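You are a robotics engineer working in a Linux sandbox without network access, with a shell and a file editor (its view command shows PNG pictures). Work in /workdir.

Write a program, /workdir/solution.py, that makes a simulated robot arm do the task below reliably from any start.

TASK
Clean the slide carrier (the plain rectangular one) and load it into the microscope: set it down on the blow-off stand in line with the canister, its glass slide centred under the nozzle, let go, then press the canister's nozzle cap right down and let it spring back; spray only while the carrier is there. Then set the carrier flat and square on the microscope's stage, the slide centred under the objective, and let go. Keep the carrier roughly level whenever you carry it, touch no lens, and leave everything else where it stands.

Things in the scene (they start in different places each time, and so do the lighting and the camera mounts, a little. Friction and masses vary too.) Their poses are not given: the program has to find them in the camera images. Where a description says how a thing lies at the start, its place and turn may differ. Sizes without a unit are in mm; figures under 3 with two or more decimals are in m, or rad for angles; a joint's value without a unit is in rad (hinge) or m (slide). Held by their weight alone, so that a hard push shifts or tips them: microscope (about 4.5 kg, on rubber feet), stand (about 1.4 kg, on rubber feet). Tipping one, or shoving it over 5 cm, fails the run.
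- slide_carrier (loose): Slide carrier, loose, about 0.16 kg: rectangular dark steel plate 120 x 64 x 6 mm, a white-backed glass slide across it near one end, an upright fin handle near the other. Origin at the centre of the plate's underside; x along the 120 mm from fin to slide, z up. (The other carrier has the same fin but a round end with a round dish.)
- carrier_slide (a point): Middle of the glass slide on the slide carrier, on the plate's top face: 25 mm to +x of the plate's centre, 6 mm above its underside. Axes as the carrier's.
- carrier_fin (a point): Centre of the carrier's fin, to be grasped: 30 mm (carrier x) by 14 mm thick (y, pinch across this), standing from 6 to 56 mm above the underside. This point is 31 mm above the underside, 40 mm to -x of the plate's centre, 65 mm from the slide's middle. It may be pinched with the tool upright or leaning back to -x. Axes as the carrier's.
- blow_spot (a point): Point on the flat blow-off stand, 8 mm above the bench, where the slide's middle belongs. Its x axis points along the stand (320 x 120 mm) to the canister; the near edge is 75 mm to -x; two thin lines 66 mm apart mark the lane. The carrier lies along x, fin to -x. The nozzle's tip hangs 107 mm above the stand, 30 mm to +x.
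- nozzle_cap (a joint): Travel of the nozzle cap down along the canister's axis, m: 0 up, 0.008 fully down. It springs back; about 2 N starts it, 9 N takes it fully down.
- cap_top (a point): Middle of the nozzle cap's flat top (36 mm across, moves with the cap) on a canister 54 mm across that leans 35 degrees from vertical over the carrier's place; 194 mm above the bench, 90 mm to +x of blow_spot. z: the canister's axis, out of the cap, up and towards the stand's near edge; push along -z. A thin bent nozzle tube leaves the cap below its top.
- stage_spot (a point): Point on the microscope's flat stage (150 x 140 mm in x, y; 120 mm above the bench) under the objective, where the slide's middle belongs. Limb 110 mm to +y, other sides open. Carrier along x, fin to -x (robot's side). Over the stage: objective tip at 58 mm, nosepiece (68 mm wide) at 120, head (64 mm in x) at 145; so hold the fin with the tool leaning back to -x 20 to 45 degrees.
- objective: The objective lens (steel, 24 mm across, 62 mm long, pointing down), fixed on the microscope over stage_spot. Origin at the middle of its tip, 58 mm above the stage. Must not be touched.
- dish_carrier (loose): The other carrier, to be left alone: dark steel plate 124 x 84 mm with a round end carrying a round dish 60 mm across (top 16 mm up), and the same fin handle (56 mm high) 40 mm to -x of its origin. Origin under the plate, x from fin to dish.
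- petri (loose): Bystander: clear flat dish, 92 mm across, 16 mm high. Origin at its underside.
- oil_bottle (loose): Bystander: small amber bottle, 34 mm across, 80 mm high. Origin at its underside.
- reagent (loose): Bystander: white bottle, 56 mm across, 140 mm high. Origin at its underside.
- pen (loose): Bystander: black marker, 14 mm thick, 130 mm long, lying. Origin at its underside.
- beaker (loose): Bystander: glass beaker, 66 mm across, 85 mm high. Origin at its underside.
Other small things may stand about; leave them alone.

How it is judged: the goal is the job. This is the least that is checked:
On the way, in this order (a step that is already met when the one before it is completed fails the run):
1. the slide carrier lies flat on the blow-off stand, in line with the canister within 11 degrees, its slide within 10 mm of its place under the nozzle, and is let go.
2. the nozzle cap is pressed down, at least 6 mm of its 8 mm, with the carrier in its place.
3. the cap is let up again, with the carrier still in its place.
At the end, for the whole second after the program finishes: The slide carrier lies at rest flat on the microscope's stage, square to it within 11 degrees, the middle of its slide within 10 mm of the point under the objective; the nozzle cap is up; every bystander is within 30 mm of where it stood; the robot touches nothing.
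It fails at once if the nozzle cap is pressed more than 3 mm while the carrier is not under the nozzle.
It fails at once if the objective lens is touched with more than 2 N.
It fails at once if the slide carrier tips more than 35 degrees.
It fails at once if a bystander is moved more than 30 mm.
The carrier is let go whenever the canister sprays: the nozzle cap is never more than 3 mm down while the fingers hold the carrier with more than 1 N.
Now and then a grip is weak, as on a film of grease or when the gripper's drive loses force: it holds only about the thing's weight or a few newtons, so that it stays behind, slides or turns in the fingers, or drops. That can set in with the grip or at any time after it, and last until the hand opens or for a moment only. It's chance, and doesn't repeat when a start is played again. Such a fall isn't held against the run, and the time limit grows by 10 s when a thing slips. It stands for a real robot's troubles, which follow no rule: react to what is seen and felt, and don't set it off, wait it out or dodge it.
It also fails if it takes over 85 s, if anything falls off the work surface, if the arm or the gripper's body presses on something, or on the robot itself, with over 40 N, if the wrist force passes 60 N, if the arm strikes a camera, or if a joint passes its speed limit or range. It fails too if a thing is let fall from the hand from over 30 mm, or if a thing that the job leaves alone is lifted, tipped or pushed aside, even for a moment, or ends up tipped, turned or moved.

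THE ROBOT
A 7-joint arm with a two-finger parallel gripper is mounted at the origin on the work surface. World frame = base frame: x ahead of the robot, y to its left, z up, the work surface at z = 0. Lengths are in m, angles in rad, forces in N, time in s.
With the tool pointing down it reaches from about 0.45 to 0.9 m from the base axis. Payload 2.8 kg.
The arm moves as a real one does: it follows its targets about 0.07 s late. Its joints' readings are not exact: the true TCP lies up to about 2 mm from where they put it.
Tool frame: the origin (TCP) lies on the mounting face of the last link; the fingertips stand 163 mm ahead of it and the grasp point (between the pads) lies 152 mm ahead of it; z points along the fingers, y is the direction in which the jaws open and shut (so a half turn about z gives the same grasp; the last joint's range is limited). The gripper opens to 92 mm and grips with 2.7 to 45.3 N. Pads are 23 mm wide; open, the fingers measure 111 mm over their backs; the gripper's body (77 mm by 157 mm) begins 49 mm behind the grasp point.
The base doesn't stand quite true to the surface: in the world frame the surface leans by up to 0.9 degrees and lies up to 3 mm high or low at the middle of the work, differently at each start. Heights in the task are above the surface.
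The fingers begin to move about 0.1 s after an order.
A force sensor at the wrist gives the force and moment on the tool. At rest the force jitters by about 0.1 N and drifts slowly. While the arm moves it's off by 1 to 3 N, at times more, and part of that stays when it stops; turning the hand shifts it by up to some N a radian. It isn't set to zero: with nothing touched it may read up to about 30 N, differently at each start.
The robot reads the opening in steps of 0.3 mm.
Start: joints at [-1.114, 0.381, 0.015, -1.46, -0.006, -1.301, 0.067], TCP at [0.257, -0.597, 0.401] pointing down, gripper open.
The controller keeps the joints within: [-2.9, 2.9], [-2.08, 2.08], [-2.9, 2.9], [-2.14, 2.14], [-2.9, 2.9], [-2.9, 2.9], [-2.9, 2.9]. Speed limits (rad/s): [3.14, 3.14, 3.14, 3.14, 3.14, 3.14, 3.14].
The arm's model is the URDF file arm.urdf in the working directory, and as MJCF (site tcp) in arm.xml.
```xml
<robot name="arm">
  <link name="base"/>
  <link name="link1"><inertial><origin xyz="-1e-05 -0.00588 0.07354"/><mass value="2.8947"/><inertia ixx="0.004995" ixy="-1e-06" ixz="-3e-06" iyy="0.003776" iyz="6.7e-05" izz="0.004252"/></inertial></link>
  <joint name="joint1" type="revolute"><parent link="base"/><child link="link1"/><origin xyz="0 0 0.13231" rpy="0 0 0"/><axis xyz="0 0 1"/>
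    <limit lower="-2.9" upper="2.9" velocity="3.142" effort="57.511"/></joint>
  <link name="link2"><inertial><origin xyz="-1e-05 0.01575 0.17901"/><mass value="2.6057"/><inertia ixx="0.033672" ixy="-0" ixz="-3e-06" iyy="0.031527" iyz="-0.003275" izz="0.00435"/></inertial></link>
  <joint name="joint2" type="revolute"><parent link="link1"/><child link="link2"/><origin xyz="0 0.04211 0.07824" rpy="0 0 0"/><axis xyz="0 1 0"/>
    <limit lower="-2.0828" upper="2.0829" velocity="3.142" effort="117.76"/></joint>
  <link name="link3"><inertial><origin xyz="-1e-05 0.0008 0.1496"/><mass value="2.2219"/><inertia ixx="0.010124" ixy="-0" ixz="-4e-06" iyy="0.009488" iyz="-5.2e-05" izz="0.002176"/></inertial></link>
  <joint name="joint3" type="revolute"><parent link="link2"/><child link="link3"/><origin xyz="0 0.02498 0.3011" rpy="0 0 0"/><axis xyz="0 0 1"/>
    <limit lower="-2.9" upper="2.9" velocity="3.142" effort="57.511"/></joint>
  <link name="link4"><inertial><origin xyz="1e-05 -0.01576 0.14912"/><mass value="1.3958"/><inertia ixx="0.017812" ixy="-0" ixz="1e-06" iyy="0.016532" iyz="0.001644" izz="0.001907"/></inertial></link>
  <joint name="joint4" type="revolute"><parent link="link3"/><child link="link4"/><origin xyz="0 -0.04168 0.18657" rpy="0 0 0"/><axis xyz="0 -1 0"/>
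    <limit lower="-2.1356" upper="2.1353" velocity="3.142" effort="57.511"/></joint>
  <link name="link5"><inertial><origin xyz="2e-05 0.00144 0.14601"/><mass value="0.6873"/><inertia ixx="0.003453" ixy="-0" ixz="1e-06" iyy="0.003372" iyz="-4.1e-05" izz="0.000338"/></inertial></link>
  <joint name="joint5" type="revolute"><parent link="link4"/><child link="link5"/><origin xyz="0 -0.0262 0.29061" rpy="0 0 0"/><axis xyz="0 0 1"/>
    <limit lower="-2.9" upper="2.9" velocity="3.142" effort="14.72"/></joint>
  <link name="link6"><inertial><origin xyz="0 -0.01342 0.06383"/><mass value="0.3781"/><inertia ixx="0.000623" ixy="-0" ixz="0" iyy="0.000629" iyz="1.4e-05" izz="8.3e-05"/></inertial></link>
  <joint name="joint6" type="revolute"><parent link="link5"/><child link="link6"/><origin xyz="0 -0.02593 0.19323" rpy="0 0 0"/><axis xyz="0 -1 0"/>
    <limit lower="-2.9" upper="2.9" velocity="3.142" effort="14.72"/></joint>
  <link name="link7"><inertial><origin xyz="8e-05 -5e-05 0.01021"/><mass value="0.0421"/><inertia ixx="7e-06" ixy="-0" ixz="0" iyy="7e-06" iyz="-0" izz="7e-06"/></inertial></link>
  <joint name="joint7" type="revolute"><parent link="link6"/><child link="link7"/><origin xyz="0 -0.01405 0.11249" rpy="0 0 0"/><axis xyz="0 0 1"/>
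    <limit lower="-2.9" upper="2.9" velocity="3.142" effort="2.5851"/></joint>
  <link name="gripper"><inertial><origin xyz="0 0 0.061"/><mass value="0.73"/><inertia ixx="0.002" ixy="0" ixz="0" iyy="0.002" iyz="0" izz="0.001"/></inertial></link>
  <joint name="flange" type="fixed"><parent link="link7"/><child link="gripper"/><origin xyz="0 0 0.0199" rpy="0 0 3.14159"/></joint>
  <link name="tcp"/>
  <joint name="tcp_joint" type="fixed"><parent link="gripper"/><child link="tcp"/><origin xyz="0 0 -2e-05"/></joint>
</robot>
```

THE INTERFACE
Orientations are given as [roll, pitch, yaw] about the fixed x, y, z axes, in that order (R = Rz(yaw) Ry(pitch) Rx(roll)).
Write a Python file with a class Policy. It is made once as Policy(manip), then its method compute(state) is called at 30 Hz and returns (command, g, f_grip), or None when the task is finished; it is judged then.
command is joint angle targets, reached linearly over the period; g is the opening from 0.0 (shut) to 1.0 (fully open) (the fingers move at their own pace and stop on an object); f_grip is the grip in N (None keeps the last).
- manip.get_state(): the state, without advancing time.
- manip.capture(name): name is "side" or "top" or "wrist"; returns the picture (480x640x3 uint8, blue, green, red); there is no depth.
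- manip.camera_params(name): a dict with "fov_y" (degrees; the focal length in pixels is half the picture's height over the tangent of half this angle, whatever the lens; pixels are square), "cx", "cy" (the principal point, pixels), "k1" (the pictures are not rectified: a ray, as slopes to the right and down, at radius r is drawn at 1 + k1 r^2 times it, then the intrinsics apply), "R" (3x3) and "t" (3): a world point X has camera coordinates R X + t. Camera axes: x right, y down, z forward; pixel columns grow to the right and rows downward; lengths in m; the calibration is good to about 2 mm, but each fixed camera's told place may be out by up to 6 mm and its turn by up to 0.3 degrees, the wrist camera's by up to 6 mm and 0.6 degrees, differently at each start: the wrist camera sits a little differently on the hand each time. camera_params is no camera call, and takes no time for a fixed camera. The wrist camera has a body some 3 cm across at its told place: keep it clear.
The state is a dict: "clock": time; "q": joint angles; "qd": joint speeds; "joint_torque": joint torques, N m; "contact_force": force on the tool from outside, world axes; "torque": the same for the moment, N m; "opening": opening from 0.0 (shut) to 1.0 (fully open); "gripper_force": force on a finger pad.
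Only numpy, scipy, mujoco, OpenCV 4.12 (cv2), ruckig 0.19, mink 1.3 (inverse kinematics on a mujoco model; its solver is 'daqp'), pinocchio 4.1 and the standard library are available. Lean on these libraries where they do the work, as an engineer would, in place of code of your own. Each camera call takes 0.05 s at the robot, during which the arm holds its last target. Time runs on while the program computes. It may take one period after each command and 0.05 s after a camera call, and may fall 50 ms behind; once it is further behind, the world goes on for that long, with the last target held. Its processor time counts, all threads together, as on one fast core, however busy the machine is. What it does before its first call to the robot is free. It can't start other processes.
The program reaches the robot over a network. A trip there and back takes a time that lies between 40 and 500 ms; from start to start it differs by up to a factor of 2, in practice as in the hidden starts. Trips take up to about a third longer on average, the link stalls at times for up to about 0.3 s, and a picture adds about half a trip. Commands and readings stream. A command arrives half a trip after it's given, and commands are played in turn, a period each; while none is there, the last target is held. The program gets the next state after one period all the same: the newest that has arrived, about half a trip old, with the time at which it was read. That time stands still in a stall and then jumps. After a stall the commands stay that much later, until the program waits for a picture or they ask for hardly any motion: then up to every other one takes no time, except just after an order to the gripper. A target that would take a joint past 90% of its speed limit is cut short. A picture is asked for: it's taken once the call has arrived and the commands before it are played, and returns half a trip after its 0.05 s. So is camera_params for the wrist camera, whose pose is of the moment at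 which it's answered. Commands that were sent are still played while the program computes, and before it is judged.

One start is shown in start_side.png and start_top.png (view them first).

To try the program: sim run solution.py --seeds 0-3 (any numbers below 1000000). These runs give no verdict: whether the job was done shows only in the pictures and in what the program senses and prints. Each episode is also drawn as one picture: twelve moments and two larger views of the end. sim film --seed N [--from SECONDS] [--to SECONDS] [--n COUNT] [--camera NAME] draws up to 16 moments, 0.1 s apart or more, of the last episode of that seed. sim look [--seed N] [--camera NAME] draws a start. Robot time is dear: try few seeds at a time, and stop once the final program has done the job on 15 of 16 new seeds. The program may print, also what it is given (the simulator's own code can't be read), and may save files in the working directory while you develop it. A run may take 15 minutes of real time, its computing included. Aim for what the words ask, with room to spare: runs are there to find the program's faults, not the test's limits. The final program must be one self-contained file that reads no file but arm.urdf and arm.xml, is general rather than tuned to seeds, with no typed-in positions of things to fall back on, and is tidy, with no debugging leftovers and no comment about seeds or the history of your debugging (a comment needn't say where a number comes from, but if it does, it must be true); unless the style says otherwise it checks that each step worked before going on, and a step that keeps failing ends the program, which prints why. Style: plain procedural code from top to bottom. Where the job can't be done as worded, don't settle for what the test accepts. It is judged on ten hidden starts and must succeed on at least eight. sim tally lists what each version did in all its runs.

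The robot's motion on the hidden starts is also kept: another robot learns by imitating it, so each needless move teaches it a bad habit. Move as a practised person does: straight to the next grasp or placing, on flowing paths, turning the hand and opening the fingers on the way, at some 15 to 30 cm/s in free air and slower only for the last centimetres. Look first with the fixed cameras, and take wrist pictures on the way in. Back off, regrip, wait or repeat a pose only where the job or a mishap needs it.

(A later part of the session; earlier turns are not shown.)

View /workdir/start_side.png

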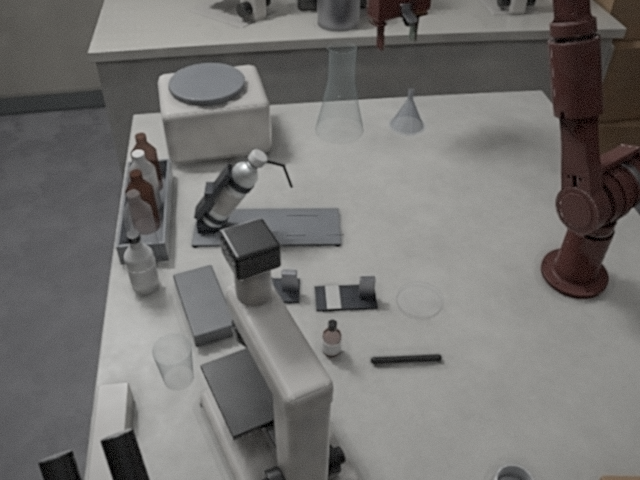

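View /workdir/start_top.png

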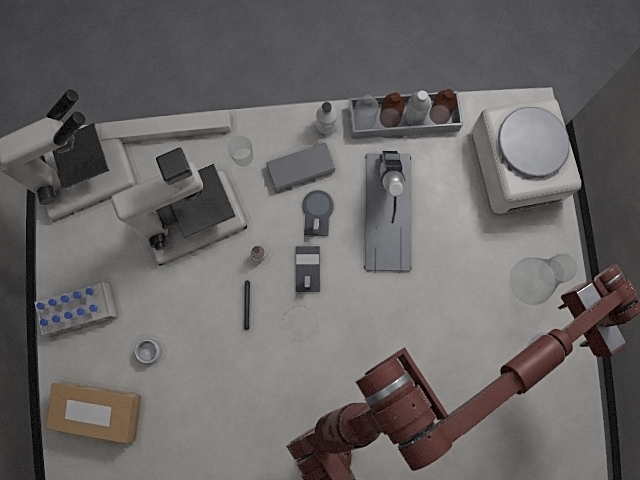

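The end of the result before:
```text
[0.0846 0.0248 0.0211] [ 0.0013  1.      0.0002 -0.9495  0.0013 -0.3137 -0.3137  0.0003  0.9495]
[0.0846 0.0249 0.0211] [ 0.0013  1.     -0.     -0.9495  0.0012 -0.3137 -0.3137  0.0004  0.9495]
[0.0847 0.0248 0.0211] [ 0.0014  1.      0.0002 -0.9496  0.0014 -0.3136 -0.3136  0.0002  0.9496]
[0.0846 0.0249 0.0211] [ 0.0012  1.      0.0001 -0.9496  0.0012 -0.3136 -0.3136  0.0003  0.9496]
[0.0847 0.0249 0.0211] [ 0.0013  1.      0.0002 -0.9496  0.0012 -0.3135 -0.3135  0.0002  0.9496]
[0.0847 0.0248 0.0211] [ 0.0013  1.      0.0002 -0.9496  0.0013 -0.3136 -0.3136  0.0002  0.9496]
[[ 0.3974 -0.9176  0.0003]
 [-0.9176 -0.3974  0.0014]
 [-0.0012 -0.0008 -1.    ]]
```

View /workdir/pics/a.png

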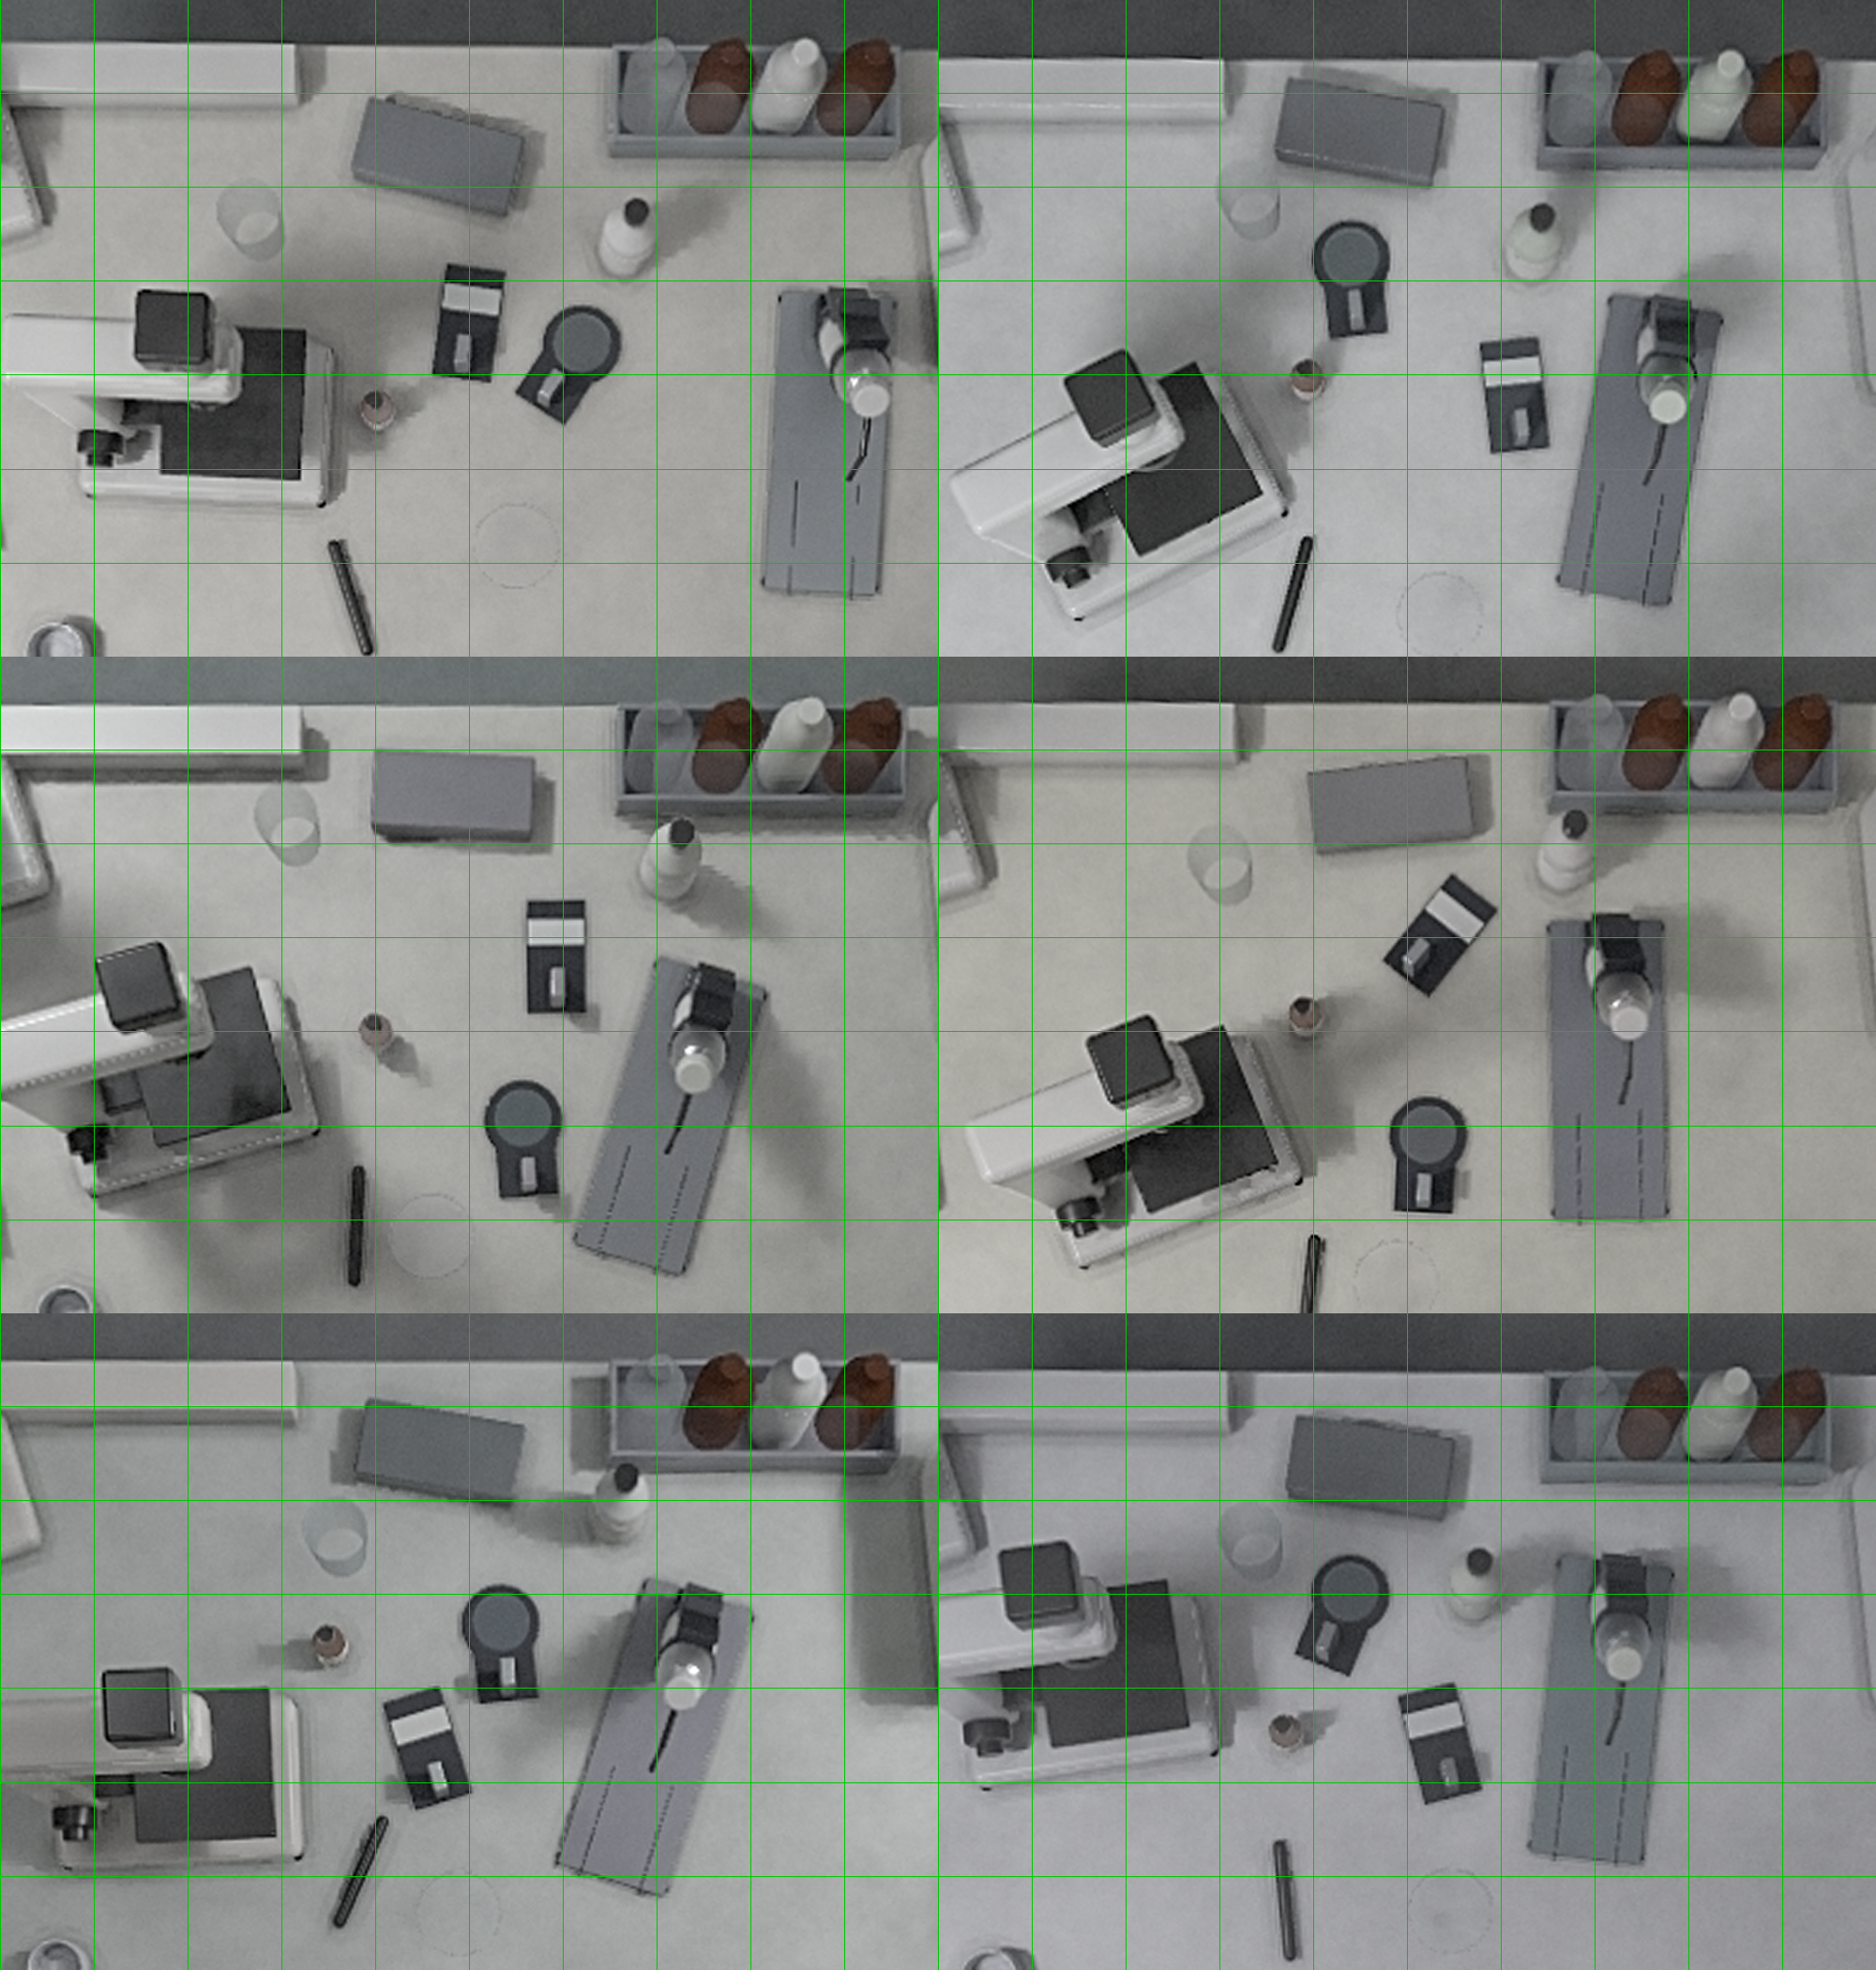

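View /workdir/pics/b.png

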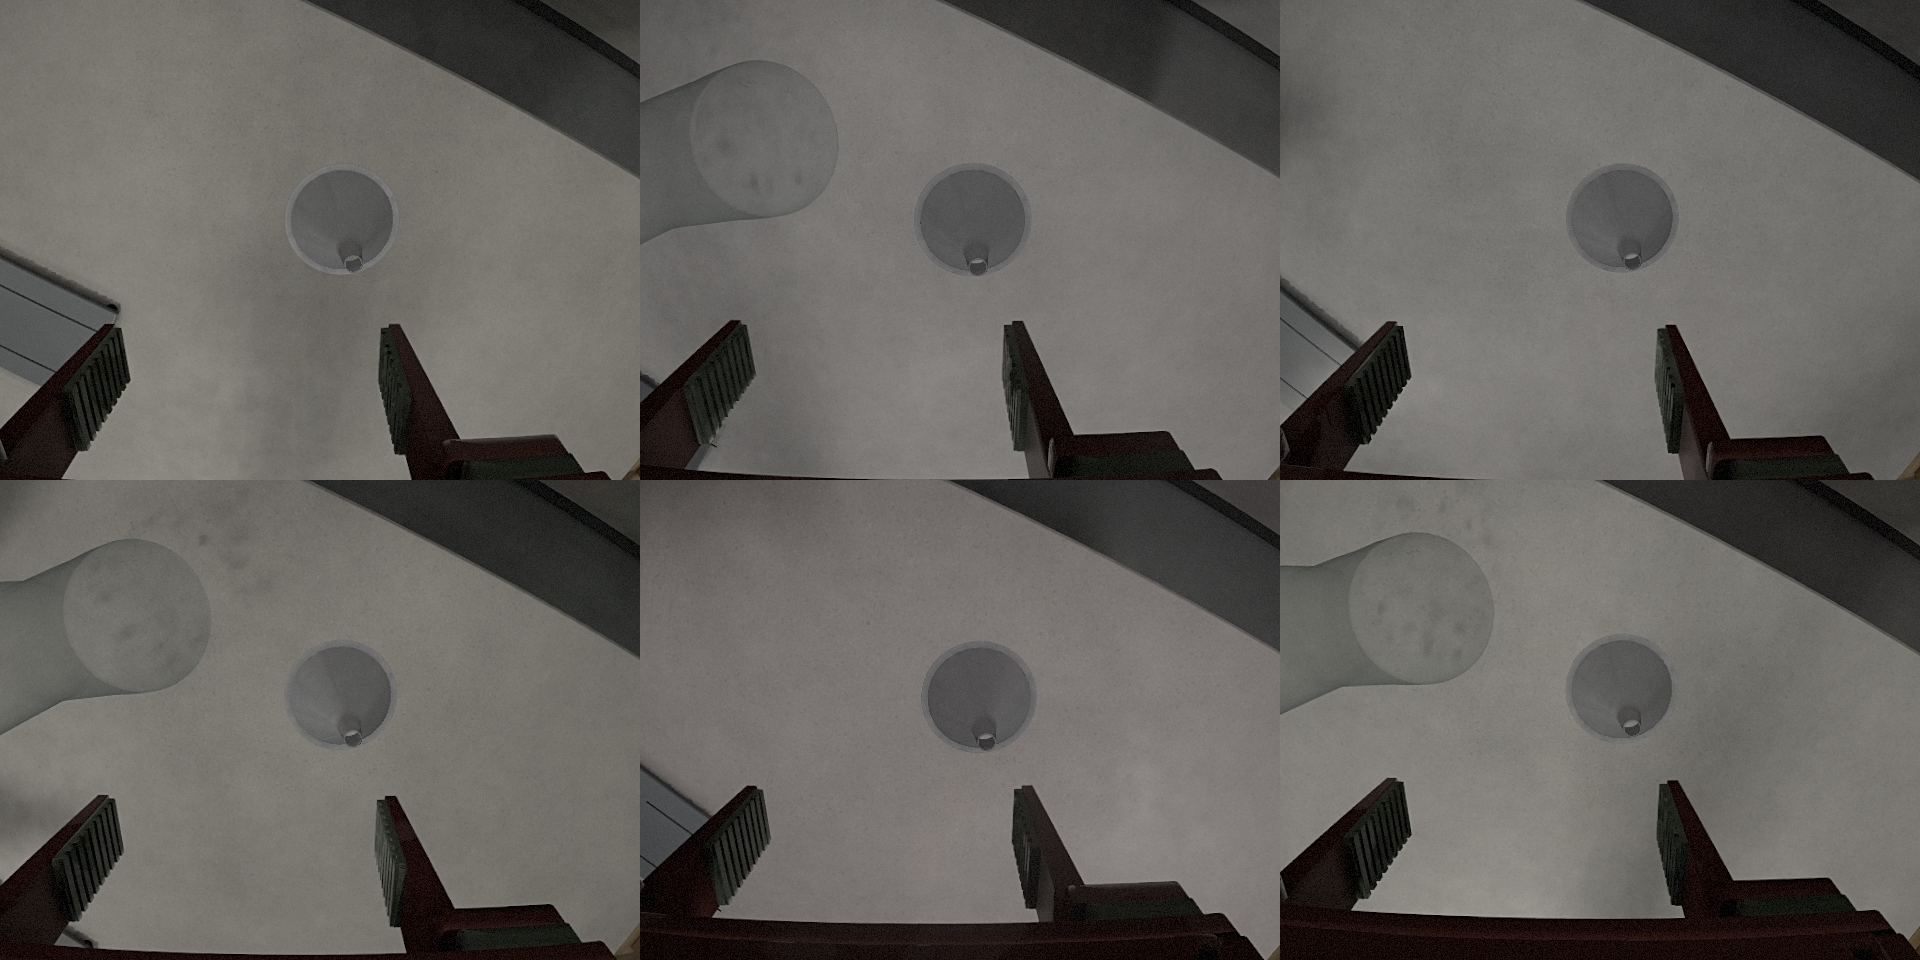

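```bash
cd /workdir; cat > dev/coarse.py <<'E'
from u import *
import time
def seg(a,b,n,w=1,step=0.006):
    a,b=np.array(a,float),np.array(b,float);k=max(2,int(np.linalg.norm(b-a)/step))
    return [(*(a+(b-a)*(i+.5)/k),n[0]*w,n[1]*w) for i in range(k)]
def rect(x0,x1,y0,y1,w=1,step=.006):
    return seg((x0,y0),(x1,y0),(0,-1),w,step)+seg((x0,y1),(x1,y1),(0,1),w,step)+seg((x0,y0),(x0,y1),(-1,0),w,step)+seg((x1,y0),(x1,y1),(1,0),w,step)
T={'carrier':(0.006,rect(-.06,.06,-.032,.032,1,.012)+seg((.012,-.03),(.012,.03),(1,0),1,.008)+seg((.038,-.03),(.038,.03),(-1,0),1,.008),60),
'stand':(0.008,rect(-.075,.245,-.06,.06,1,.02),45),
'scope':(0.12,rect(-.075,.075,-.07,.07,1,.012),45)}
def find(d,name):
    z,pts,rng=T[name];pts=np.array(pts);res=.003
    g=cv2.cvtColor(d['top'],cv2.COLOR_BGR2GRAY).astype(np.float32)
    o=ortho(np.log(g+10),d['top_p'],z,0.2,0.95,-0.55,0.55,res)
    o=cv2.GaussianBlur(o,(0,0),1.2)
    gx=-cv2.Sobel(o,-1,0,1)/8;gy=-cv2.Sobel(o,-1,1,0)/8
    m=np.hypot(gx,gy)+.03;gx/=m;gy/=m
    P=100;gx=np.pad(gx,P);gy=np.pad(gy,P);H,W=o.shape;out=[]
    for yaw in np.radians(np.arange(-rng,rng+1,3)):
        R=np.array([[np.cos(yaw),-np.sin(yaw)],[np.sin(yaw),np.cos(yaw)]])
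        p=np.rint(-pts[:,:2]@R.T/res).astype(int)+P;n=pts[:,2:]@R.T
        s=np.zeros_like(o)
        for (i,j),(a,b) in zip(p,n): s+=np.float32(a)*gx[i:i+H,j:j+W]+np.float32(b)*gy[i:i+H,j:j+W]
        i,j=np.unravel_index(s.argmax(),s.shape);out.append((s[i,j]/len(p),.95-i*res,.55-j*res,yaw))
    out.sort(reverse=True);b=out[0]
    sec=[o_[0] for o_ in out if np.hypot(o_[1]-b[1],o_[2]-b[2])>.03]
    return np.array([*b,sec[0] if sec else 0])
if __name__=='__main__':
    A=[]
    for i in range(24):
        d=load(i);t=time.time();r=[find(d,n) for n in T];A.append(r);print(i,*[np.round(x,3) for x in r],round(time.time()-t,2))
    np.save('data/coarse.npy',A)
E
python dev/coarse.py
```

```text
0 [ 0.786  0.656  0.004 -0.157  0.53 ] [ 0.467  0.44  -0.38  -0.052  0.354] [ 0.618  0.551  0.232 -0.052  0.436] 0.71
1 [ 0.797  0.578 -0.116  0.105  0.461] [ 0.71   0.437 -0.236 -0.157  0.312] [0.57  0.494 0.235 0.471 0.412] 0.69
2 [ 0.827  0.596 -0.107 -0.367  0.55 ] [ 0.679  0.461 -0.329 -0.314  0.33 ] [0.666 0.464 0.181 0.    0.4  ] 0.57
3 [ 0.818  0.68  -0.092  0.     0.481] [ 0.601  0.428 -0.194 -0.262  0.339] [0.543 0.548 0.265 0.314 0.417] 0.55
4 [0.82  0.506 0.109 0.157 0.417] [ 0.581  0.425 -0.332 -0.262  0.322] [0.584 0.584 0.307 0.    0.385] 0.74
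5 [ 0.822  0.569  0.133 -0.314  0.485] [ 0.744  0.47  -0.167 -0.314  0.326] [0.614 0.593 0.331 0.105 0.513] 0.63
6 [ 0.826  0.659 -0.089  0.262  0.46 ] [ 0.692  0.482 -0.251 -0.209  0.363] [0.604 0.518 0.283 0.157 0.406] 0.43
7 [ 0.804  0.524  0.076 -0.105  0.338] [ 0.692  0.479 -0.158  0.     0.333] [0.591 0.536 0.238 0.052 0.417] 0.68
8 [ 0.802  0.668 -0.095 -0.367  0.412] [ 0.767  0.485 -0.248 -0.209  0.35 ] [0.58  0.584 0.319 0.367 0.472] 0.59
9 [ 0.829  0.704 -0.035 -0.681  0.479] [ 0.645  0.476 -0.215  0.     0.311] [0.625 0.491 0.217 0.367 0.524] 0.59
10 [ 0.773  0.521  0.019 -0.367  0.489] [ 0.68   0.503 -0.23   0.     0.363] [0.638 0.494 0.283 0.    0.478] 0.59
11 [0.819 0.539 0.025 0.262 0.44 ] [ 0.709  0.401 -0.269 -0.314  0.358] [ 0.707  0.434  0.277 -0.052  0.412] 0.64
12 [0.785 0.536 0.049 0.314 0.485] [ 0.556  0.467 -0.167 -0.314  0.363] [0.609 0.5   0.268 0.052 0.399] 0.59
13 [0.788 0.641 0.13  0.367 0.471] [ 0.596  0.449 -0.23  -0.367  0.331] [0.481 0.485 0.304 0.052 0.476] 0.6
14 [ 0.805  0.629  0.088 -0.262  0.448] [ 0.642  0.416 -0.344 -0.052  0.334] [0.616 0.605 0.298 0.419 0.577] 0.57
15 [0.762 0.491 0.157 0.681 0.469] [ 0.505  0.44  -0.338 -0.209  0.327] [0.554 0.59  0.337 0.    0.4  ] 0.6
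16 [0.791 0.506 0.076 0.471 0.444] [ 0.611  0.452 -0.329  0.     0.328] [0.64  0.611 0.262 0.157 0.422] 0.56
17 [ 0.816  0.542 -0.035  0.262  0.438] [ 0.63   0.494 -0.197 -0.105  0.316] [0.564 0.602 0.292 0.157 0.476] 0.58
18 [ 0.812  0.575 -0.077  0.     0.409] [ 0.696  0.473 -0.332 -0.105  0.321] [0.629 0.524 0.256 0.    0.557] 0.56
19 [ 0.777  0.524 -0.05  -0.314  0.44 ] [ 0.589  0.5   -0.326 -0.157  0.309] [ 0.565  0.566  0.259 -0.052  0.402] 0.59
20 [ 0.79   0.635 -0.164 -0.524  0.543] [ 0.627  0.482 -0.356  0.052  0.36 ] [0.635 0.467 0.292 0.262 0.412] 0.57
21 [ 0.771  0.59  -0.146 -0.367  0.421] [ 0.639  0.524 -0.293 -0.314  0.348] [0.467 0.638 0.208 0.    0.422] 0.61
22 [ 0.794  0.497 -0.071 -0.419  0.435] [ 0.579  0.494 -0.242  0.     0.362] [0.586 0.551 0.28  0.367 0.452] 0.59
23 [ 0.751  0.491 -0.11  -0.367  0.486] [ 0.607  0.431 -0.341 -0.262  0.309] [0.595 0.545 0.286 0.052 0.415] 0.62
```

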